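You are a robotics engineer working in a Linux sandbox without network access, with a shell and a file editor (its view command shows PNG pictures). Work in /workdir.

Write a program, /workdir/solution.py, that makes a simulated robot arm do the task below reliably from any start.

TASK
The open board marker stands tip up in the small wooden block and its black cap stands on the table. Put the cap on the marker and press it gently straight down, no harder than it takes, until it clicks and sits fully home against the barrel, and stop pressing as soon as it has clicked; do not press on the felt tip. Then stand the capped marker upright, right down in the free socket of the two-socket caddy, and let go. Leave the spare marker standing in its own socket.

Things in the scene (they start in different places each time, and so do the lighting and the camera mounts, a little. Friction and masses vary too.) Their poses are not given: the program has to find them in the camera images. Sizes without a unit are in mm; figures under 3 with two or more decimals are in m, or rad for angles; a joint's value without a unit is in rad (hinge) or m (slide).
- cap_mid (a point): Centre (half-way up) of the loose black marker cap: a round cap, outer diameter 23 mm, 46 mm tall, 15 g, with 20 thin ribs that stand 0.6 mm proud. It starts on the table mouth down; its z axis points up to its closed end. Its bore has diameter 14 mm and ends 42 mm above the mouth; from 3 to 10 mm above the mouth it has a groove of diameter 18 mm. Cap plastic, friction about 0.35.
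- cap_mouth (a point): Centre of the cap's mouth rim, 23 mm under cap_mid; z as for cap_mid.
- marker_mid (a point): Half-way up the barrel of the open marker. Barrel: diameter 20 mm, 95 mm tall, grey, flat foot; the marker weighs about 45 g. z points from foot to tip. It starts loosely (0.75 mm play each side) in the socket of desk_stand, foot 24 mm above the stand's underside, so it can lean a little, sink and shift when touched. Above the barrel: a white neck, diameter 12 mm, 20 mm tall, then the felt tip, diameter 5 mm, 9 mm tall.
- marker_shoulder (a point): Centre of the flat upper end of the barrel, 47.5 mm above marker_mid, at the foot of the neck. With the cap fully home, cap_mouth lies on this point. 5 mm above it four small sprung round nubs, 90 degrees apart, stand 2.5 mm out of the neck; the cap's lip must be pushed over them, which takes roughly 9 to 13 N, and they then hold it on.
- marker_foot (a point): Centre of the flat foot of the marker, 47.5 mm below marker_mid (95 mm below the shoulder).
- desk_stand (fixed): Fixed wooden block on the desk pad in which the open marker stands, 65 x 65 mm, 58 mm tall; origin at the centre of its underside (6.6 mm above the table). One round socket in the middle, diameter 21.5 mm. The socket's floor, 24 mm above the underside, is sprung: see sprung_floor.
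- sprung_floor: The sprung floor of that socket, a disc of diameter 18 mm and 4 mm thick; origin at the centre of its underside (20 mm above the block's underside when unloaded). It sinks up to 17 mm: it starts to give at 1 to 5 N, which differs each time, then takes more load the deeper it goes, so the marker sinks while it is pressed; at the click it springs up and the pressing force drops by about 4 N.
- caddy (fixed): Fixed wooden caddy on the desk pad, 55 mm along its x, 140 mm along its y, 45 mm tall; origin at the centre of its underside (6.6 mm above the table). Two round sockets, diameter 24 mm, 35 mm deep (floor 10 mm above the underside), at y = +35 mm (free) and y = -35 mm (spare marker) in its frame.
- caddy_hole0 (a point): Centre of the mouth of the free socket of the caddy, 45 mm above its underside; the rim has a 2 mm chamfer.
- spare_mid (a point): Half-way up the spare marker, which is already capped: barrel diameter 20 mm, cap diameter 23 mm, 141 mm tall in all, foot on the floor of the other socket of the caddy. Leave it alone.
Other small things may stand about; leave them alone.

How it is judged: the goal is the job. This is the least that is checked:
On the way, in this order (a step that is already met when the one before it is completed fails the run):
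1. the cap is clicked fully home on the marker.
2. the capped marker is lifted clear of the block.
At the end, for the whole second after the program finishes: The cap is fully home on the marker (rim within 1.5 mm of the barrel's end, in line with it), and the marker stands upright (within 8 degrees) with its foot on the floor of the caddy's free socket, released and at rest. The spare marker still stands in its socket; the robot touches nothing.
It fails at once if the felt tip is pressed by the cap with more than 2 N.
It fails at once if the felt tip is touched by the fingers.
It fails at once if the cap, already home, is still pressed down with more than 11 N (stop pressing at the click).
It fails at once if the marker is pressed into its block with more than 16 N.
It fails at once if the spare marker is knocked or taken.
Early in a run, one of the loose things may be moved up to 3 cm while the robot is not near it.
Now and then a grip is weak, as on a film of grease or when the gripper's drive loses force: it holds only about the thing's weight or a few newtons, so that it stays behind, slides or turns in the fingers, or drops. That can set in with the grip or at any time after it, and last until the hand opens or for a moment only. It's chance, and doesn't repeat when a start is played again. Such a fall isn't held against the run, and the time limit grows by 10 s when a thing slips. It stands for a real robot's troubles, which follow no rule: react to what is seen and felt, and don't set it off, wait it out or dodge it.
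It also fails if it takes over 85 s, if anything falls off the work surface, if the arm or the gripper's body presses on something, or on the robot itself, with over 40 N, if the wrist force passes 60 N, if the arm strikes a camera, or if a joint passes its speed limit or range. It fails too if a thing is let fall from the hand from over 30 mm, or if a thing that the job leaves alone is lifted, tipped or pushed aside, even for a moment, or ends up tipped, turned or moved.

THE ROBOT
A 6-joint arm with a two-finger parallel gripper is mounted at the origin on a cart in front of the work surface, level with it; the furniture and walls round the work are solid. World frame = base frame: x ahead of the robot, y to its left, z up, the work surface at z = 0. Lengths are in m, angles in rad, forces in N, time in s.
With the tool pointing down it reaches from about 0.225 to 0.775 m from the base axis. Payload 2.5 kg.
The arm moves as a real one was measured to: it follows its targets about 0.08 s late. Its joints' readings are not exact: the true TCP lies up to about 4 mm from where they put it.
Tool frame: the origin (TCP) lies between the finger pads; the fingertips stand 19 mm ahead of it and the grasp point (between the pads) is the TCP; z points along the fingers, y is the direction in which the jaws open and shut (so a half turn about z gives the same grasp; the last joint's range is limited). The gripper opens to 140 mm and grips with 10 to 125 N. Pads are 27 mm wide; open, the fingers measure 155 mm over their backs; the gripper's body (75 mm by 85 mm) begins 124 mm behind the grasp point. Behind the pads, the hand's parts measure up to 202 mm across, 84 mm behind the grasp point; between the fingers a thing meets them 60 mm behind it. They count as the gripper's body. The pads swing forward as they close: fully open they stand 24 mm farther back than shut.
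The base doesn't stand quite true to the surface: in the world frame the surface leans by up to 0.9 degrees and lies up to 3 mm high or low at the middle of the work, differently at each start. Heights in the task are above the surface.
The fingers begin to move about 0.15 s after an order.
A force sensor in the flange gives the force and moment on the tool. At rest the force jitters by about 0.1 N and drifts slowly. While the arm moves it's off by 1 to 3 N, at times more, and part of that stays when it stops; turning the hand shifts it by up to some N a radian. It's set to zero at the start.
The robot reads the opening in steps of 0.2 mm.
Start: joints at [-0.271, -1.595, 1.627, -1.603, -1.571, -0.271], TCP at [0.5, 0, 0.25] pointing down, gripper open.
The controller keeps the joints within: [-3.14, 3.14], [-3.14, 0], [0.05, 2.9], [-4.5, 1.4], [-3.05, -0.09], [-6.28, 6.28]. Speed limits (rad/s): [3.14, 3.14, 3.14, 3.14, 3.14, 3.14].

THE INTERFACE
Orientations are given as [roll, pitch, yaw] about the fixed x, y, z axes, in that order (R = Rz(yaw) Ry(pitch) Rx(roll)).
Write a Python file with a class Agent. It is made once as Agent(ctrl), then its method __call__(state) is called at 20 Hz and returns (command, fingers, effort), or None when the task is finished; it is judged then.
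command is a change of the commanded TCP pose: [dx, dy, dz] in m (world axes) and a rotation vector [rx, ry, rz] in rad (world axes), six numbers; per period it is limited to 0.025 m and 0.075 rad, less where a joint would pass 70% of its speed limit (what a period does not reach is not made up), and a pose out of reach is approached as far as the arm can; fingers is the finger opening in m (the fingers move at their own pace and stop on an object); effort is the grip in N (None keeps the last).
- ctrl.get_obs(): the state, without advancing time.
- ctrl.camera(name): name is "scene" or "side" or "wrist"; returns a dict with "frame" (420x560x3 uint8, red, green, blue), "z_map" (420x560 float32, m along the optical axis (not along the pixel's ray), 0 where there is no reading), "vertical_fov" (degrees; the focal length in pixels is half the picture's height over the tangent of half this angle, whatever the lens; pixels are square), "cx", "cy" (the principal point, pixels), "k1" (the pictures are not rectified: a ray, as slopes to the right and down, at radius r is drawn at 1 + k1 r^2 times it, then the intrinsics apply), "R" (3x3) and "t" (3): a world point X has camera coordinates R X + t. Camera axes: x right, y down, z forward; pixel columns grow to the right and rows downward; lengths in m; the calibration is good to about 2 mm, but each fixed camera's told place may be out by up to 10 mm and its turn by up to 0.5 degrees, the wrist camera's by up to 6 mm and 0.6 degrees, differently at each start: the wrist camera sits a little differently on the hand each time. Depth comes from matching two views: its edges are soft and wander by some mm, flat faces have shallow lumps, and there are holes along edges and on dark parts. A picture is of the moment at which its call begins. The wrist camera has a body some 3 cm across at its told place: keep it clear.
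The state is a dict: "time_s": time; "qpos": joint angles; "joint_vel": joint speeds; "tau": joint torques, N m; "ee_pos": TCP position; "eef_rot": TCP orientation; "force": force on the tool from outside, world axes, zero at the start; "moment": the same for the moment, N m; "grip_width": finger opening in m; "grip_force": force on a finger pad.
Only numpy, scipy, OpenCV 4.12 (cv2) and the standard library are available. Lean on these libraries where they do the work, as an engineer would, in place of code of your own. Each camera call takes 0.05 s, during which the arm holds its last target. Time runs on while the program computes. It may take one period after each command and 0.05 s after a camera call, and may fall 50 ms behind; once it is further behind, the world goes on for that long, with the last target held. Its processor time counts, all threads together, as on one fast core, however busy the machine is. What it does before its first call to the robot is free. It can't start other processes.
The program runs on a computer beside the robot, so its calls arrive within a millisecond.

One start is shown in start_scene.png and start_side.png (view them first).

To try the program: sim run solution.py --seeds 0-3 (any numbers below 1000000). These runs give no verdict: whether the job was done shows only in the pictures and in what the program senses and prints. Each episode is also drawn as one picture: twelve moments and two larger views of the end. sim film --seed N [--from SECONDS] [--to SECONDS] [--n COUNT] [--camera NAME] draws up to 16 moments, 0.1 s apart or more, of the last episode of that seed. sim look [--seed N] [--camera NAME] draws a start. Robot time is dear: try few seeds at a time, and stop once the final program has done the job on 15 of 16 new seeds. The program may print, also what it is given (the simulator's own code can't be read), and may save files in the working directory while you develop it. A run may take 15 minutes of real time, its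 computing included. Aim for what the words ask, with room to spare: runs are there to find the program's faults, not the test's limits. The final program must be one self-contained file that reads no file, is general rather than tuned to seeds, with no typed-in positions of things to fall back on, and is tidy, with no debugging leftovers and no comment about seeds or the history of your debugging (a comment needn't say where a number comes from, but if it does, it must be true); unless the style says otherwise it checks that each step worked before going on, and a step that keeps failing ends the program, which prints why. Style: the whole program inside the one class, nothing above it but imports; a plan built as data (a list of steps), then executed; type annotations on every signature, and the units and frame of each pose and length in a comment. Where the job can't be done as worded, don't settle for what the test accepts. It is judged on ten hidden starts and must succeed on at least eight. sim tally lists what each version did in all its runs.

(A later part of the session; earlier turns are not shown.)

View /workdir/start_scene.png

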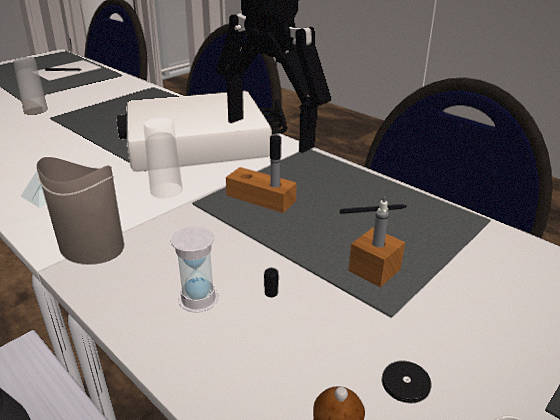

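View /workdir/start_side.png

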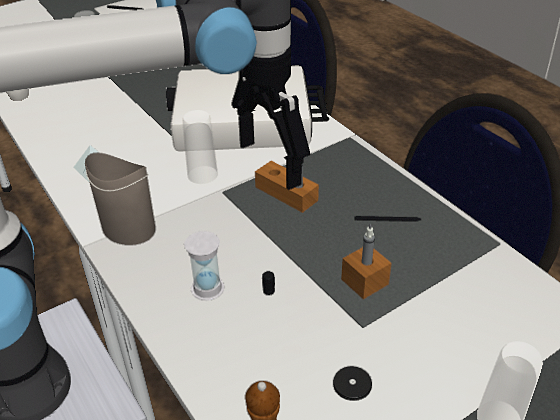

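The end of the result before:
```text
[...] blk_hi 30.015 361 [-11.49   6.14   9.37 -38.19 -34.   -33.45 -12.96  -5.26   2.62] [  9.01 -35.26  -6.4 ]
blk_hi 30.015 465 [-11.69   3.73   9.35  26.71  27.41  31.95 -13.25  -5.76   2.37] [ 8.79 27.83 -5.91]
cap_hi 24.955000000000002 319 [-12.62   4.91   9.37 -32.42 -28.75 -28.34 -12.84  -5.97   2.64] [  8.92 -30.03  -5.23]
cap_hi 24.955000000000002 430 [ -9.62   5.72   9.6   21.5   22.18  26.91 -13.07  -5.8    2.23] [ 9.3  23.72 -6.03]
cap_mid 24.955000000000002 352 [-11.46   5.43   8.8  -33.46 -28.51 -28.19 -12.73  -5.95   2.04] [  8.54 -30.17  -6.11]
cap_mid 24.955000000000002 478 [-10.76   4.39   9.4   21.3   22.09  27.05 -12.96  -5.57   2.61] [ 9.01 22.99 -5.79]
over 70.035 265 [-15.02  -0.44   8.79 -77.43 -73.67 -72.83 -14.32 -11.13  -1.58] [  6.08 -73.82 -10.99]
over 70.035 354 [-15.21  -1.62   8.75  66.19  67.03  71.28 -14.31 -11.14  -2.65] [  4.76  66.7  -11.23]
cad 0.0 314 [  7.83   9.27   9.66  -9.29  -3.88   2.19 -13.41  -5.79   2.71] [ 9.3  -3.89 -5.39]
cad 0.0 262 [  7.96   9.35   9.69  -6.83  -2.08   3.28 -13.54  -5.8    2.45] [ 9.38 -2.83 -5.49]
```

```bash
cd /workdir; cat > dev/t2.py <<'E'
exec(open('dev/t1.py').read().split('full=')[0])
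def offs(c,cen,rad,ang,sign,gam,reach=.002):
    g=(c['frame'].astype(np.float32)**gam).mean(2); cen=np.array(cen,float)
    dirs=np.c_[np.cos(ang),np.sin(ang),0*ang]; rr=np.linspace(-reach,reach,81)
    uv=proj(c,cen+dirs[:,None]*(rad+rr)[None,:,None])
    pr=ni.map_coordinates(g,[uv[...,1],uv[...,0]],order=1)
    gr=sign*ni.gaussian_filter1d(pr,6,axis=1,order=1,mode='nearest')
    return dirs[:,:2],rr[gr.argmax(1)]*1e3
for t in ['cap_hi','cap_mid','cap_lo','cap_grip','cap_lift','cap_lift2']:
    c,s=D[t]; W=cloud(c); P=W[np.isfinite(W[...,2])]
    T=P[(abs(P[:,2])<.003)&(P[:,0]<.53)]; pl=np.linalg.lstsq(np.c_[T[:,:2],T[:,0]*0+1],T[:,2])[0]
    g=np.array([.4963,-.0692,.0456])
    e=-c['R'].T@c['t']-g; a=np.arctan2(e[1],e[0]); arc=np.radians(np.arange(-84,85,3))
    for gam in (1,2.2):
        d1,o1=offs(c,g,.0115,a+np.pi+arc,1,gam); d2,o2=offs(c,g-[0,0,.046],.0115,a+arc,1,gam)
        A=np.block([[d1,0*d1,d1[:,:1]*0+1],[0*d2,d2,d1[:,:1]*0+1]]);b=np.r_[o1,o2]
        x=least_squares(lambda x:A@x-b,np.zeros(5),loss='cauchy',f_scale=.3).x
        A=np.block([[d1,d1[:,:1]*0+1],[d2,d1[:,:1]*0+1]])
        x2=least_squares(lambda x:A@x-b,np.zeros(3),loss='cauchy',f_scale=.3).x
        print(t,gam,x,x2,'lean over 46',-pl[:2]*46)
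    if t=='cap_lo': print(o1,o2)
c=D['cap_lo'][0]; print(c['frame'][165:182,303,1], c['frame'][208,268:285,1])
E
python3 dev/t2.py
```

```text
cap_hi 1 [-0.29 -0.27 -1.2  -0.5  -0.38] [-0.76 -0.39 -0.72] lean over 46 [0.89 0.13]
cap_hi 2.2 [-0.09 -0.22 -1.55 -0.62  0.09] [-0.85 -0.43 -0.49] lean over 46 [0.89 0.13]
cap_mid 1 [ 0.76  0.15 -1.18 -0.37 -0.17] [-0.23 -0.12 -0.93] lean over 46 [0.95 0.13]
cap_mid 2.2 [ 0.72  0.16 -1.11 -0.35  0.06] [-0.21 -0.12 -0.66] lean over 46 [0.95 0.13]
cap_lo 1 [ 1.05  0.31 -0.7  -0.15 -0.26] [ 0.16  0.09 -0.93] lean over 46 [0.98 0.14]
cap_lo 2.2 [ 1.05  0.32 -0.65 -0.15 -0.06] [ 0.18  0.1  -0.71] lean over 46 [0.98 0.14]
[-0.25 -0.3  -0.5  -0.65 -0.7  -0.75 -0.7  -0.7  -0.65 -0.6  -0.55 -0.6  -0.75 -0.9  -0.95 -1.   -1.1  -1.1  -1.05 -1.   -0.9  -0.85 -0.95 -1.05
 -1.1  -1.15 -1.25 -1.25 -1.15 -1.05 -1.05 -0.95 -0.8  -0.9  -1.   -1.1  -1.1  -1.1  -1.1  -1.1  -1.05 -0.95 -0.8  -0.7  -0.7  -0.7  -0.8  -0.8
 -0.8  -0.75 -0.65 -0.55 -0.45 -0.3  -0.2  -0.15 -0.25] [ 0.45  0.2   0.1   0.15  0.1  -0.2  -0.45 -0.65 -0.55 -0.45 -0.4  -0.35 -0.4  -0.55 -0.65 -0.75 -0.75 -0.8  -0.8  -0.7  -0.65 -0.6  -0.65 -0.7
 -0.7  -0.8  -0.85 -0.85 -0.75 -0.75 -0.7  -0.55 -0.5  -0.55 -0.65 -0.7  -0.7  -0.75 -0.7  -0.65 -0.6  -0.5  -0.35 -0.4  -0.35 -0.45 -0.5  -0.4
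 -0.45 -0.45 -0.25 -0.1  -0.05  0.    0.    0.15  0.65]
cap_grip 1 [ 1.03  0.26 -0.66 -0.09 -0.32] [ 0.19  0.06 -0.97] lean over 46 [0.99 0.14]
cap_grip 2.2 [ 1.01  0.25 -0.58 -0.07 -0.13] [ 0.22  0.05 -0.75] lean over 46 [0.99 0.14]
cap_lift 1 [ 0.84  0.21 -0.98 -0.22 -0.24] [-0.1   0.   -0.92] lean over 46 [0.96 0.14]
cap_lift 2.2 [ 0.85  0.22 -0.95 -0.21  0.01] [-0.07  0.01 -0.67] lean over 46 [0.96 0.14]
cap_lift2 1 [-0.44 -0.39 -1.19 -0.44 -0.43] [-0.83 -0.38 -0.69] lean over 46 [0.88 0.13]
cap_lift2 2.2 [-0.3  -0.35 -1.63 -0.51  0.05] [-0.99 -0.45 -0.44] lean over 46 [0.88 0.13]
[210 210 209 210 209 209 210 210 210 210 210 209 201 171 123  82  67] [210 210 210 210 209 209 210 210 209 210 210 209 209 209 210 209 188]
```

```bash
cd /workdir; cat > dev/t3.py <<'E'
exec(open('dev/t1.py').read().split('full=')[0])
for t in ['over','cap_hi','cad']:
    c,s=D[t]; W=cloud(c); P=W[np.isfinite(W[...,2])]
    Rt=Ro.from_euler('xyz',s['eef_rot']).as_matrix(); Q=(P-s['ee_pos'])@Rt*1e3+[4.15,3.3,0]
    print(t,s['grip_width'])
    for z in range(20,-150,-10):
        q=Q[(abs(Q[:,2]-z)<5)&(abs(Q[:,0])<60)&(abs(Q[:,1])<120)]
        if len(q)>20: print(z,len(q),np.percentile(q[:,0],98).round(1),np.percentile(abs(q[:,1]),[2,98]))
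    g=c['frame'].astype(float).mean(2); zz=np.arange(-15,35,.25)
    for sg in(-1,1):
        L=np.c_[zz*0+13.5-4.15,zz*0+sg*(s['grip_width']*500+3.7)-3.3,zz]/1e3@Rt.T+s['ee_pos']
        uv=proj(c,L); pr=ni.map_coordinates(g,[uv[:,1],uv[:,0]],order=1); print('tip',zz[ni.gaussian_filter1d(pr,4,order=1).argmax()])
def fk(q):
    T=np.diag([-1.,-1,1,1])
    for th,d,a,al in zip(q,[.1625,0,0,.1333,.0997,.0996],[0,-.425,-.3922,0,0,0],[np.pi/2,0,0,np.pi/2,-np.pi/2,0]):
        c,s,ca,sa=np.cos(th),np.sin(th),np.cos(al),np.sin(al)
        T=T@np.array([[c,-s*ca,s*sa,a*c],[s,c*ca,-c*sa,a*s],[0,sa,ca,d],[0,0,0,1]])
    return T
for t in D: s=D[t][1]; print(t,(fk(s['qpos'])[:3,3]-s['ee_pos'])*1e3)
print(fk(s['qpos']))
E
python3 dev/t3.py
```

```text
over 0.14007
20 27 5.8 [ 77.7  105.86]
10 32 8.8 [74.4  94.73]
0 119 11.9 [71.14 96.99]
-10 540 13.5 [69.18 90.71]
-20 919 13.6 [69.13 83.14]
-30 1011 13.7 [69.11 83.41]
-40 1211 13.9 [69.21 95.89]
-50 1470 14.1 [ 69.23 105.08]
-60 1513 14.2 [ 68.9  100.72]
-70 1476 18.9 [65.89 97.26]
-80 3145 19.1 [63.3  93.03]
-90 3881 12.9 [55.96 90.62]
-100 3033 13.0 [46.86 83.42]
-110 3660 13.1 [35.67 77.77]
-120 3175 15.5 [ 7.78 72.19]
-130 4247 18.3 [ 3.2  65.79]
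-140 1074 18.5 [19.75 35.12]
tip -7.75
tip -5.5
cap_hi 0.04991
20 90 12.8 [25.62 84.95]
10 201 13.9 [24.84 74.39]
0 355 13.9 [24.65 58.02]
-10 430 13.8 [24.77 50.41]
-20 531 13.9 [24.78 58.47]
-30 579 14.0 [24.66 60.16]
-40 657 15.1 [24.48 62.28]
-50 1232 19.6 [24.66 62.2 ]
-60 2238 17.1 [24.73 56.55]
-70 3607 12.9 [23.65 56.09]
-80 2754 13.0 [21.5  57.78]
-90 3901 13.1 [19.84 57.21]
-100 4454 13.1 [17.83 57.15]
-110 4849 13.4 [16.21 57.92]
-120 4874 17.9 [ 9.15 58.35]
-130 6178 18.1 [ 4.05 58.32]
-140 705 18.4 [10.55 55.14]
tip 14.25
tip 15.0
cad 0.0
20 43 12.6 [ 0.88 93.94]
10 129 13.7 [ 0.06 42.57]
0 159 13.8 [ 0.09 36.75]
-10 187 14.0 [ 0.19 45.04]
-20 257 14.2 [ 0.22 41.79]
-30 302 14.9 [ 0.11 41.56]
-40 297 17.3 [ 0.04 57.92]
-50 1362 19.3 [ 0.1  35.87]
-60 2175 13.5 [ 1.65 36.5 ]
-70 3304 12.9 [ 2.38 35.95]
-80 3499 13.0 [ 2.78 39.54]
-90 4490 13.0 [ 3.31 40.98]
-100 5573 13.1 [ 3.77 43.19]
-110 5594 13.6 [ 4.3  46.91]
-120 5911 17.9 [ 4.71 50.46]
-130 6298 18.2 [ 4.91 55.89]
-140 625 18.4 [ 5.98 50.75]
tip 16.5
tip 17.0
over [ -0.27  -0.65 224.8 ]
blk_hi [ -0.35  -0.61 224.77]
blk_off [ -0.37  -0.6  224.73]
blk_lo [ -0.36  -0.61 224.74]
blk_lo90 [ -0.36  -0.61 224.74]
cap_hi [ -0.39  -0.59 224.73]
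cap_mid [ -0.38  -0.6  224.68]
cap_lo [ -0.39  -0.59 224.65]
cap_grip [ -0.41  -0.58 224.65]
cap_lift [ -0.41  -0.58 224.67]
cap_lift2 [ -0.38  -0.6  224.74]
pre_hi [ -0.36  -0.6  224.74]
pre_lo [ -0.37  -0.6  224.73]
above [ -0.35  -0.61 224.75]
cad [ -0.01  -0.71 224.75]
[[ 0.   -1.   -0.    0.59]
 [-1.   -0.   -0.    0.21]
 [ 0.    0.   -1.    0.44]
 [ 0.    0.    0.    1.  ]]
```

```bash
cd /workdir; cat > solution.py <<'E'
from collections import Counter, deque
from typing import Any, Callable, Generator, NamedTuple, Optional

import cv2
import numpy as np
from scipy import ndimage
from scipy.optimize import least_squares
from scipy.spatial import cKDTree
from scipy.spatial.transform import Rotation


class Agent:
    """Caps the open marker and stands it in the caddy's free socket."""

    Order = tuple[np.ndarray, float, float]
    Act = Generator[Order, None, Any]

    CAP_HEIGHT = 0.046
    CAP_RIM = 0.0111
    BARREL_LENGTH = 0.095
    BARREL_RADIUS = 0.010
    NECK_HEIGHT = 0.020
    NECK_RIM = 0.0056
    TIP_HEIGHT = 0.009
    SHOULDER_RISE = 0.061
    PAD_HEIGHT = 0.0066
    SOCKET_DEPTH = 0.035

    UP = np.array([0.0, 0.0, 1.0])
    DOWN = np.diag([1.0, -1.0, -1.0])
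    PERIOD = 0.05
    AJAR = 0.050
    GRIP_DEPTH = 0.016
    TRAVEL_HEIGHT = 0.21
    GRIP = 60.0

    class Step(NamedTuple):
        name: str
        act: Callable[[], "Agent.Act"]
        tries: int

    class Setback(Exception):
        def __init__(self, reason: str, resume: Optional[str] = None) -> None:
            super().__init__(reason)
            self.resume = resume

    class View(NamedTuple):
        image: np.ndarray
        points: np.ndarray
        colours: np.ndarray
        eye: np.ndarray
        rot: np.ndarray

    class Blob(NamedTuple):
        centre: np.ndarray
        along: np.ndarray
        length: float
        width: float
        points: np.ndarray

    def __init__(self, ctrl: Any) -> None:
        self.ctrl = ctrl
        self.state = ctrl.get_obs()
        self.table_rot, self.table_origin = np.eye(3), np.zeros(3)
        self.pos, self.rot = self.tcp()
        self.home = self.pos.copy()
        self.opening, self.effort = 0.14, self.GRIP
        self.holding = False
        self.eye_shift = np.zeros(3)
        self.rays = None
        self.plan = [
            self.Step("calibrate", self.calibrate, 3),
            self.Step("survey", self.survey, 3),
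            self.Step("locate socket", self.locate_socket, 3),
            self.Step("grip cap", self.grip_cap, 4),
            self.Step("lift cap", self.lift_cap, 4),
            self.Step("slide cap on", self.slide_cap_on, 5),
            self.Step("press", self.press, 4),
            self.Step("lift marker", self.lift_marker, 4),
            self.Step("stand marker", self.stand_marker, 4),
            self.Step("inspect", self.inspect, 2),
        ]
        self.program = self.execute()

    def __call__(self, state: dict) -> Optional[Order]:
        self.state = state
        return next(self.program, None)

    def execute(self) -> Act:
        names = [step.name for step in self.plan]
        failures, index = Counter(), 0
        while index < len(self.plan):
            step = self.plan[index]
            try:
                yield from step.act()
                index += 1
            except self.Setback as setback:
                failures[step.name] += 1
                print(f"{self.state['time_s']:.1f} s, {step.name}: {setback}")
                return

    # ---- steps

    def calibrate(self) -> Act:
        yield from self.set_jaws(self.AJAR)
        view = self.look()
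        pos, rot = self.tcp()
        x, y, z = ((view.points - pos) @ rot).T
        pads = (abs(x) < 0.03) & (abs(z + 0.005) < 0.012)
        sides = [pads & (abs(side * y - self.AJAR / 2 - 0.004) < 0.014) for side in (-1, 1)]
        if min(side.sum() for side in sides) < 60:
            raise self.Setback("the fingers are not seen")
        front = np.percentile(x[sides[0] | sides[1]], 85)
        middle = (np.percentile(y[sides[0]], 80) + np.percentile(y[sides[1]], 20)) / 2
        reach = np.arange(0.005, 0.028, 0.00025)
        tips = []
        for side in (-1, 1):
            line = np.c_[0 * reach + front, 0 * reach + middle + side * (self.AJAR / 2 + 0.004), reach]
            shade = self.sample(view, view.image.mean(2), line @ rot.T + pos)
            tips.append(reach[ndimage.gaussian_filter1d(shade, 4, order=1).argmax()])
        self.eye_shift += np.clip([0.0135 - front, -middle, 0.0168 - min(tips)], -0.008, 0.008)

    def survey(self) -> Act:
        self.opening = 0.14
        yield from self.move(self.home + [0.05, 0.0, 0.09], self.DOWN)
        self.level(self.look())
        view = self.look()
        wood = view.points[self.woodness(view.colours) > 0.2]
        self.block = self.wooden(wood, 0.058, 0.065, 0.065)
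        self.caddy = self.wooden(wood, 0.045, 0.140, 0.055)
        if self.block is None or self.caddy is None:
            raise self.Setback("the block or the caddy is not seen")
        self.clutter = self.obstacles(view)
        self.cap = self.find_cap(view).centre

    def locate_socket(self) -> Act:
        self.opening = self.AJAR
        tall = self.clutter[self.clutter[:, 2] > 0.1]
        ends = [self.caddy.centre + side * 0.035 * self.caddy.along for side in (-1, 1)]
        self.socket, self.spare = sorted(ends, key=lambda end: np.sum(self.apart(tall, end) < 0.02))
        yield from self.move(np.r_[self.socket[:2] - [0.055, 0.0], self.TRAVEL_HEIGHT], self.DOWN)
        view = self.look()
        off = self.apart(view.points, self.socket)
        level = np.median(view.points[(off > 0.018) & (off < 0.024), 2])
        deep = view.points[(off < 0.018) & (view.points[:, 2] < level - 0.006)]
        if len(deep) < 100:
            raise self.Setback("the free socket is not seen")
        scale = (level - view.eye[2]) / (deep[:, 2:] - view.eye[2])
        self.socket = (view.eye + scale * (deep - view.eye)).mean(0)

    def grip_cap(self) -> Act:
        self.opening = self.AJAR
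        yield from self.move(np.r_[self.cap[:2], self.TRAVEL_HEIGHT], self.DOWN)
        view = self.look()
        self.cap = self.find_cap(view).centre
        self.clutter = np.vstack([self.clutter, self.obstacles(view)])
        rot = self.roomiest(self.cap)
        yield from self.move(np.r_[self.cap[:2], self.TRAVEL_HEIGHT], rot, settle=False)
        for gap in (0.035, -self.GRIP_DEPTH):
            yield from self.move(self.cap + gap * self.UP, rot)
            if gap > 0:
                self.cap = self.find_cap(self.look()).centre
                yield from self.move(self.cap + gap * self.UP, rot, settle=False)
        yield from self.close_on_cap()

    def close_on_cap(self) -> Act:
        self.effort = self.GRIP
        yield from self.set_jaws(0.034)
        yield from self.set_jaws(0.0)
        if not 0.020 < self.state["grip_width"] < 0.027:
            raise self.Setback("the fingers missed the cap")
        self.holding = True
        self.top, self.axis = np.array([0.0, 0.0, -self.GRIP_DEPTH]), -self.UP
        self.measure_held(self.look())

    def lift_cap(self) -> Act:
        yield from self.move(self.pos + 0.012 * self.UP)
        if self.measure_held(self.look()) > 0.0015:
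            raise self.Setback("the cap slid in the fingers")

    def slide_cap_on(self) -> Act:
        shoulder = self.block.centre + self.SHOULDER_RISE * self.UP
        hover = self.NECK_HEIGHT + self.TIP_HEIGHT + 0.007
        goal = self.place(self.CAP_HEIGHT, shoulder + [-0.024, 0.0, hover], self.DOWN)
        yield from self.move(np.r_[self.pos[:2], goal[2]], settle=False)
        yield from self.move(goal, self.DOWN)
        view = self.look()
        self.measure_held(view)
        neck = self.measure_neck(view)
        self.shoulder = neck - self.NECK_HEIGHT * self.UP
        yield from self.move(self.place(self.CAP_HEIGHT, neck + 0.013 * self.UP))
        yield from self.tare()
        yield from self.creep(self.place(self.CAP_HEIGHT, neck + 0.003 * self.UP), 0.02, 1.8)
        if (yield from self.creep(self.place(self.CAP_HEIGHT, neck - 0.008 * self.UP), 0.008, 2.2)):
            raise self.Setback("the cap stands on the neck")

    def press(self) -> Act:
        peak = 0.0
        start = self.pos.copy()
        while True:
            push = self.force()[2]
            peak = max(peak, push)
            if peak > 6.0 and push < peak - 2.2:
                break
            if push > 14.5 or start[2] - self.pos[2] > 0.028:
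                yield from self.move(start)
                raise self.Setback("no click")
            yield from self.tick(self.pos - 0.004 * self.PERIOD * self.UP)
        yield from self.tick(self.pos + 0.002 * self.UP)
        yield from self.move(self.place(self.CAP_HEIGHT, self.shoulder + 0.004 * self.UP), speed=0.03)
        if self.measure_held(self.look()) > 0.0015:
            raise self.Setback("the cap slid in the fingers")

    def lift_marker(self) -> Act:
        yield from self.move(self.pos + 0.048 * self.UP, speed=0.06)
        self.measure_held(self.look())

    def stand_marker(self) -> Act:
        length = self.CAP_HEIGHT + self.BARREL_LENGTH
        goal = self.place(length, self.socket + 0.008 * self.UP)
        yield from self.move(np.r_[goal[:2] - [0.07, 0], self.pos[2]], settle=False)
        yield from self.move(np.r_[goal[:2], self.pos[2]], settle=False)
        yield from self.move(goal)
        self.measure_held(self.look())
        yield from self.tare()
        if (yield from self.creep(self.place(length, self.socket - 0.005 * self.UP), 0.008, 2.5)):
            raise self.Setback("the foot stands on the rim")
        floor = self.socket - self.SOCKET_DEPTH * self.UP
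        yield from self.creep(self.place(length, floor + 0.003 * self.UP), 0.02, 3.0)
        yield from self.creep(self.place(length, floor - 0.003 * self.UP), 0.0015, 2.0)
        yield from self.wait(6)
        self.look()
        self.holding = False
        yield from self.set_jaws(self.AJAR)

    def inspect(self) -> Act:
        yield from self.move(np.r_[self.pos[:2], self.TRAVEL_HEIGHT])
        self.look()

    # ---- motion

    def tcp(self) -> tuple[np.ndarray, np.ndarray]:
        rot = Rotation.from_euler("xyz", self.state["eef_rot"]).as_matrix()
        return (self.state["ee_pos"] - self.table_origin) @ self.table_rot, self.table_rot.T @ rot

    def force(self) -> np.ndarray:
        return (self.state["force"] - self.force_zero) @ self.table_rot

    def tare(self) -> Act:
        readings = []
        for _ in range(4):
            yield from self.tick()
            readings.append(self.state["force"])
        self.force_zero = np.mean(readings, 0)

    def place(self, depth: float, goal: np.ndarray, rot: Optional[np.ndarray] = None) -> np.ndarray:
        return goal - (self.rot if rot is None else rot) @ (self.top - depth * self.axis)

    def tick(self, pos: Optional[np.ndarray] = None, rot: Optional[np.ndarray] = None) -> Act:
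        pos = self.pos if pos is None else pos
        rot = self.rot if rot is None else rot
        turn = Rotation.from_matrix(rot @ self.rot.T).as_rotvec()
        command = np.r_[self.table_rot @ (pos - self.pos), self.table_rot @ turn]
        self.pos, self.rot = pos, rot
        yield command, self.opening, self.effort
        if self.holding and self.state["grip_width"] < 0.015:
            self.holding = False
            raise self.Setback("the thing fell from the fingers")

    def wait(self, periods: int) -> Act:
        for _ in range(periods):
            yield from self.tick()

    def move(self, pos: np.ndarray, rot: Optional[np.ndarray] = None, speed: float = 0.2, settle: bool = True) -> Act:
        start, start_rot = self.pos, self.rot
        turn = np.zeros(3) if rot is None else Rotation.from_matrix(rot @ start_rot.T).as_rotvec()
        way, angle = np.linalg.norm(pos - start), np.linalg.norm(turn)
        duration = max(way / speed, angle / 0.8, np.sqrt(6 * way / 1.5), np.sqrt(6 * angle / 6.0))
        for u in np.linspace(0, 1, int(duration / self.PERIOD) + 2)[1:]:
            share = u * u * (3 - 2 * u)
            yield from self.tick(start + share * (pos - start), Rotation.from_rotvec(share * turn).as_matrix() @ start_rot)
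        if settle:
            yield from self.wait(4)

    def creep(self, goal: np.ndarray, speed: float, limit: float) -> Act:
        start = self.pos
        count = int(np.linalg.norm(goal - start) / speed / self.PERIOD) + 1
        for share in np.linspace(0, 1, count + 1)[1:]:
            yield from self.tick(start + share * (goal - start))
            if self.force()[2] > limit:
                return True
        return False

    def set_jaws(self, opening: float) -> Act:
        self.opening = opening
        widths = deque(maxlen=3)
        yield from self.wait(3)
        for _ in range(30):
            yield from self.tick()
            widths.append(self.state["grip_width"])
            if abs(widths[-1] - opening) < 0.0005 or (len(widths) == 3 and np.ptp(widths) < 0.0003):
                return

    def hand_points(self, opening: float) -> np.ndarray:
        half = opening / 2
        boxes = [((-0.014, 0.014), (-half - 0.008, half + 0.008), (-0.030, 0.019)),
                 ((-0.020, 0.020), (-half - 0.036, half + 0.036), (-0.124, -0.040)),
                 ((-0.043, 0.043), (-0.062, 0.062), (-0.230, -0.124)),
                 ((0.050, 0.090), (-0.025, 0.025), (-0.225, -0.185))]
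        grids = [np.meshgrid(*[np.linspace(lo, hi, int((hi - lo) / 0.016) + 2) for lo, hi in box]) for box in boxes]
        return np.vstack([np.stack(grid, -1).reshape(-1, 3) for grid in grids])

    def roomiest(self, top: np.ndarray) -> np.ndarray:
        tree = cKDTree(self.clutter[self.apart(self.clutter, top) > 0.045])
        hand = self.hand_points(self.AJAR)
        best = (-np.inf, None)
        for yaw in np.radians([0, 20, -20, 40, -40, 60, -60, 80, -80]):
            rot = Rotation.from_rotvec(yaw * self.UP).as_matrix() @ self.DOWN
            room = min(tree.query(hand @ rot.T + top - self.GRIP_DEPTH * self.UP, distance_upper_bound=0.025)[0].min(), 0.025)
            if room > best[0] + 0.001:
                best = (room, rot)
            if room >= 0.025:
                break
        return best[1]

    # ---- vision

    def look(self) -> View:
        shot = self.ctrl.camera("wrist")
        depth = shot["z_map"]
        if self.rays is None:
            rows, cols = depth.shape
            focal = rows / 2 / np.tan(np.radians(shot["vertical_fov"]) / 2)
            self.lens = np.array([[focal, 0, shot["cx"]], [0, focal, shot["cy"]], [0, 0, 1]])
            self.warp = np.array([shot["k1"], 0.0, 0.0, 0.0])
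            pixels = np.stack(np.meshgrid(np.arange(cols), np.arange(rows)), -1).astype(np.float32)
            slopes = cv2.undistortPoints(pixels.reshape(-1, 1, 2), self.lens, self.warp)
            self.rays = np.dstack([slopes.reshape(rows, cols, 2), np.ones_like(depth)])
        rot = shot["R"] @ self.table_rot
        eye = (-shot["R"].T @ shot["t"] - self.table_origin) @ self.table_rot + self.rot @ self.eye_shift
        seen = depth > 0
        image = shot["frame"].astype(np.float32)
        return self.View(image, (self.rays[seen] * depth[seen, None]) @ rot + eye, image[seen], eye, rot)

    def sample(self, view: View, layer: np.ndarray, points: np.ndarray) -> np.ndarray:
        local = (points.reshape(-1, 3) - view.eye) @ view.rot.T
        slopes = local[:, :2] / local[:, 2:]
        slopes *= 1 + self.warp[0] * np.sum(slopes ** 2, 1, keepdims=True)
        pixels = slopes * self.lens[0, 0] + self.lens[:2, 2]
        return ndimage.map_coordinates(layer, pixels.T[::-1], order=1, mode="nearest").reshape(points.shape[:-1])

    def level(self, view: View) -> None:
        low = abs(view.points[:, 2]) < 0.025
        points, shade = view.points[low][::11], view.colours[low][::11].min(1)
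        points = points[shade > 0.7 * np.percentile(shade, 90)]
        design = np.c_[points[:, :2], np.ones(len(points))]
        fit = least_squares(lambda plane: design @ plane - points[:, 2], np.zeros(3), jac=lambda plane: design.copy(), loss="soft_l1", f_scale=0.001).x
        tilt = Rotation.align_vectors([[-fit[0], -fit[1], 1.0]], [self.UP])[0].as_matrix()
        origin = fit[2] * self.UP
        self.table_origin = self.table_origin + self.table_rot @ origin
        self.table_rot = self.table_rot @ tilt
        self.pos, self.rot = (self.pos - origin) @ tilt, tilt.T @ self.rot

    @staticmethod
    def apart(points: np.ndarray, centre: np.ndarray) -> np.ndarray:
        return np.hypot(points[..., 0] - centre[0], points[..., 1] - centre[1])

    @staticmethod
    def woodness(colours: np.ndarray) -> np.ndarray:
        return (colours[..., 0] - colours[..., 2]) / (colours[..., 0] + colours[..., 2] + 20)

    def blobs(self, points: np.ndarray, thickness: float) -> list[Blob]:
        if not len(points):
            return []
        cells = ((points[:, :2] - points[:, :2].min(0)) / 0.003).astype(int)
        grid = np.zeros(cells.max(0) + 1, bool)
        grid[tuple(cells.T)] = True
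        labels = ndimage.label(grid, np.ones((3, 3)))[0][tuple(cells.T)]
        found = []
        for label in np.flatnonzero(np.bincount(labels) >= 40):
            group = points[labels == label]
            top = group[group[:, 2] > np.percentile(group[:, 2], 90) - thickness]
            centre, sizes, angle = cv2.minAreaRect((top[:, :2] * 1000).astype(np.float32))
            angle = np.radians(angle + 90 * (sizes[1] > sizes[0]))
            found.append(self.Blob(np.r_[np.array(centre) / 1000, np.median(top[:, 2])], np.array([np.cos(angle), np.sin(angle), 0.0]),
                                   max(sizes) / 1000, min(sizes) / 1000, group))
        return found

    def wooden(self, wood: np.ndarray, height: float, length: float, width: float) -> Optional[Blob]:
        for blob in self.blobs(wood[abs(wood[:, 2] - height - self.PAD_HEIGHT) < 0.007], 0.004):
            if abs(blob.length - length) < 0.012 and abs(blob.width - width) < 0.009:
                return blob
        return None

    def scenery(self, view: View) -> np.ndarray:
        raised = np.flatnonzero(view.points[:, 2] > 0.017)
        x, y, z = ((view.points[raised] - self.pos) @ self.rot).T
        hand = (abs(x) < 0.04) & (abs(y) < self.state["grip_width"] / 2 + 0.05) & (z < 0.024)
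        return raised[~hand]

    def obstacles(self, view: View) -> np.ndarray:
        points = view.points[self.scenery(view)]
        points = points[(points[:, 2] < 0.24) & (self.apart(points, self.pos) < 0.45)]
        cells = np.round(points / 0.005).astype(np.int64)
        _, first, count = np.unique(cells @ [1 << 24, 1 << 12, 1], return_index=True, return_counts=True)
        return cells[first[count > 2]] * 0.005

    def find_cap(self, view: View) -> Blob:
        index = self.scenery(view)
        index = index[(view.points[index, 2] < 0.09) & (self.apart(view.points[index], self.pos) < 0.3)]
        index = index[self.woodness(view.colours[index]) < 0.2]
        for blob in self.blobs(view.points[index], 0.005):
            if 0.040 < blob.centre[2] < 0.058 and blob.width > 0.017 and blob.length < 0.030:
                return blob
        raise self.Setback("the cap is not seen")

    def fit_rim(self, view: View, layer: np.ndarray, centre: np.ndarray, axis: np.ndarray, radius: float,
                angles: np.ndarray, loose: bool = False) -> tuple[np.ndarray, float]:
        side = np.cross(axis, view.eye - centre)
        side /= np.linalg.norm(side)
        basis = np.array([np.cross(side, axis), side])
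        spokes = np.c_[np.cos(angles), np.sin(angles)]
        design = np.c_[spokes, np.full(len(angles), float(loose))]
        for reach in (0.003, 0.0015):
            steps = np.arange(-reach, reach + 1e-6, 0.0001)
            shade = self.sample(view, layer, centre + (spokes @ basis)[:, None] * (radius + steps)[:, None])
            edges = steps[ndimage.gaussian_filter1d(shade, 3, order=1, mode="nearest").argmax(1)] * 1000
            fit = least_squares(lambda shift: design @ shift - edges, np.zeros(3), loss="cauchy", f_scale=0.3)
            centre = centre + fit.x[:2] @ basis / 1000
        return centre, float(np.mean(abs(fit.fun) < 0.5))

    def measure_neck(self, view: View) -> np.ndarray:
        off = self.apart(view.points, self.block.centre)
        height = view.points[:, 2] - self.block.centre[2]
        level = np.median(view.points[(off > 0.018) & (off < 0.030) & (abs(height) < 0.006), 2])
        rise = self.SHOULDER_RISE + self.NECK_HEIGHT
        crown = view.points[(off < 0.011) & (abs(view.points[:, 2] - level - rise - 0.002) < 0.006)]
        if len(crown) < 30:
            raise self.Setback("the marker's neck is not seen")
        guess = np.r_[crown[:, :2].mean(0), level + rise]
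        neck, quality = self.fit_rim(view, -view.image.mean(2), guess, self.UP, self.NECK_RIM, np.radians(np.arange(0, 360, 6)), True)
        self.note("neck", guess, neck, quality / 1000)
        return neck

    def measure_held(self, view: View) -> float:
        pos, rot = self.tcp()
        near = view.points[self.apart(view.points, pos) < 0.03]
        local = (near - pos) @ rot
        face = local[(np.hypot(*(local - self.top)[:, :2].T) < 0.007) & (abs(local[:, 2] + 0.016) < 0.035)]
        if len(face) < 40:
            raise self.Setback("the cap is not seen in the hand")
        top = np.r_[self.top[:2], np.median(face[:, 2])]
        arc = np.radians(np.arange(-50, 51, 2.5))
        shade = view.image.mean(2)
        axis = rot @ self.axis
        upper, q1 = self.fit_rim(view, shade, pos + rot @ top, axis, self.CAP_RIM, np.pi + arc)
        lower, q2 = self.fit_rim(view, shade, pos + rot @ top - self.CAP_HEIGHT * axis, axis, self.CAP_RIM, arc)
        self.note("held", len(face) / 1000, (upper - pos) @ rot, (lower - pos) @ rot, q1 / 1000, q2 / 1000)
        top = ((upper + lower) / 2 - pos) @ rot + self.CAP_HEIGHT / 2 * self.axis
        shift = np.linalg.norm(top - self.top)
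        self.top = top
        return shift

    def note(self, *a):
        pass
E
cat > dev/wrap.py <<'E'

import pickle, time, os
np.set_printoptions(precision=2, suppress=True, linewidth=170)
_Base = Agent
class _Ctrl:
    def __init__(s, c, a): s.c, s.a = c, a
    def get_obs(s): return s.c.get_obs()
    def camera(s, n):
        r = s.c.camera(n); a = s.a
        a._shots.append(dict(step=a._step, shot=r, state=a.state, **{k: getattr(a, k, None) for k in ('pos','rot','table_rot','table_origin','eye_shift','top','axis')}))
        a._shots[-1]['eye_shift']=a.eye_shift.copy()
        return r
class Agent(_Base):
    def __init__(s, ctrl):
        s._shots, s._log, s._step = [], [], ''
        super().__init__(_Ctrl(ctrl, s))
        def wrap(st):
            def act():
                s._step = st.name; print(f"[{s.state['time_s']:.2f}] {st.name}")
                return (yield from st.act())
            return st._replace(act=act)
        s.plan[:] = [wrap(st) for st in s.plan]
    def note(s, tag, *a): print('     ', tag, *[np.round(np.array(x) * 1000, 2) if not isinstance(x,str) else x for x in a])
    def __call__(s, state):
        s._log.append((s._step, state, s.pos.copy(), getattr(s,'force_zero',None)))
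        try: r = super().__call__(state)
        except Exception:
            import traceback; print(traceback.format_exc()); r = None
        if r is None:
            for k in ('eye_shift','socket','shoulder','cap'): 
                if getattr(s,k,None) is not None: s.note(k, getattr(s,k))
            f = f'/workdir/dev/data/r{int(time.time()*100)%10**8}.pkl'; print(f)
            keep={k:(tuple(v) if isinstance(v,tuple) else v) for k,v in s.__dict__.items() if isinstance(v,(np.ndarray,tuple)) and k!='rays'}
            pickle.dump((s._shots, s._log, keep), open(f, 'wb'))
        return r
E
cat > dev/go.sh <<'E'
cd /workdir; cat solution.py dev/wrap.py $2 > dev/dbg.py; sim run dev/dbg.py --seeds $1
E
bash dev/go.sh 2
```

```text
seed 2: ran (27.2 s)
  peaks (forces smoothed over 0.04 s; joint_speed as a share of its limit): {'wrist_N': 9.7, 'joint_speed': 0.27}
  printed:
    [0.00] calibrate
    [0.55] survey
    [1.45] locate socket
    [2.55] grip cap
          held 620.0 [  0.71  -0.11 -15.94] [-0.68  0.13 30.06] 1.0 1.0
    [6.00] lift cap
          held 592.0 [  0.74  -0.08 -16.02] [-0.63  0.14 29.98] 0.98 1.0
    [6.50] slide cap on
          held 527.0 [  0.73  -0.1  -15.87] [-0.42  0.23 30.13] 1.0 1.0
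          neck [614.13 163.73 147.65] [613.04 164.21 147.65] 0.92
    [11.30] press
          held 589.0 [  0.75  -0.1  -16.21] [ 0.54 -0.02 29.79] 0.98 0.9
    [16.10] lift marker
          held 612.0 [  0.75  -0.12 -16.22] [ 0.61  0.08 29.78] 0.98 0.78
    [17.20] stand marker
          held 551.0 [  0.65  -0.23 -16.2 ] [ 0.65  0.06 29.8 ] 0.88 0.8
    [25.10] inspect
          eye_shift [ 5.79 -1.99  1.8 ]
          socket [645.04 -60.1   51.34]
          shoulder [613.04 164.21 127.65]
          cap [506.08  -8.55  45.6 ]
    /workdir/dev/data/r22240981.pkl
seed 2 drawn, picture: /workdir/pics/film_3_2.png
1 run
```

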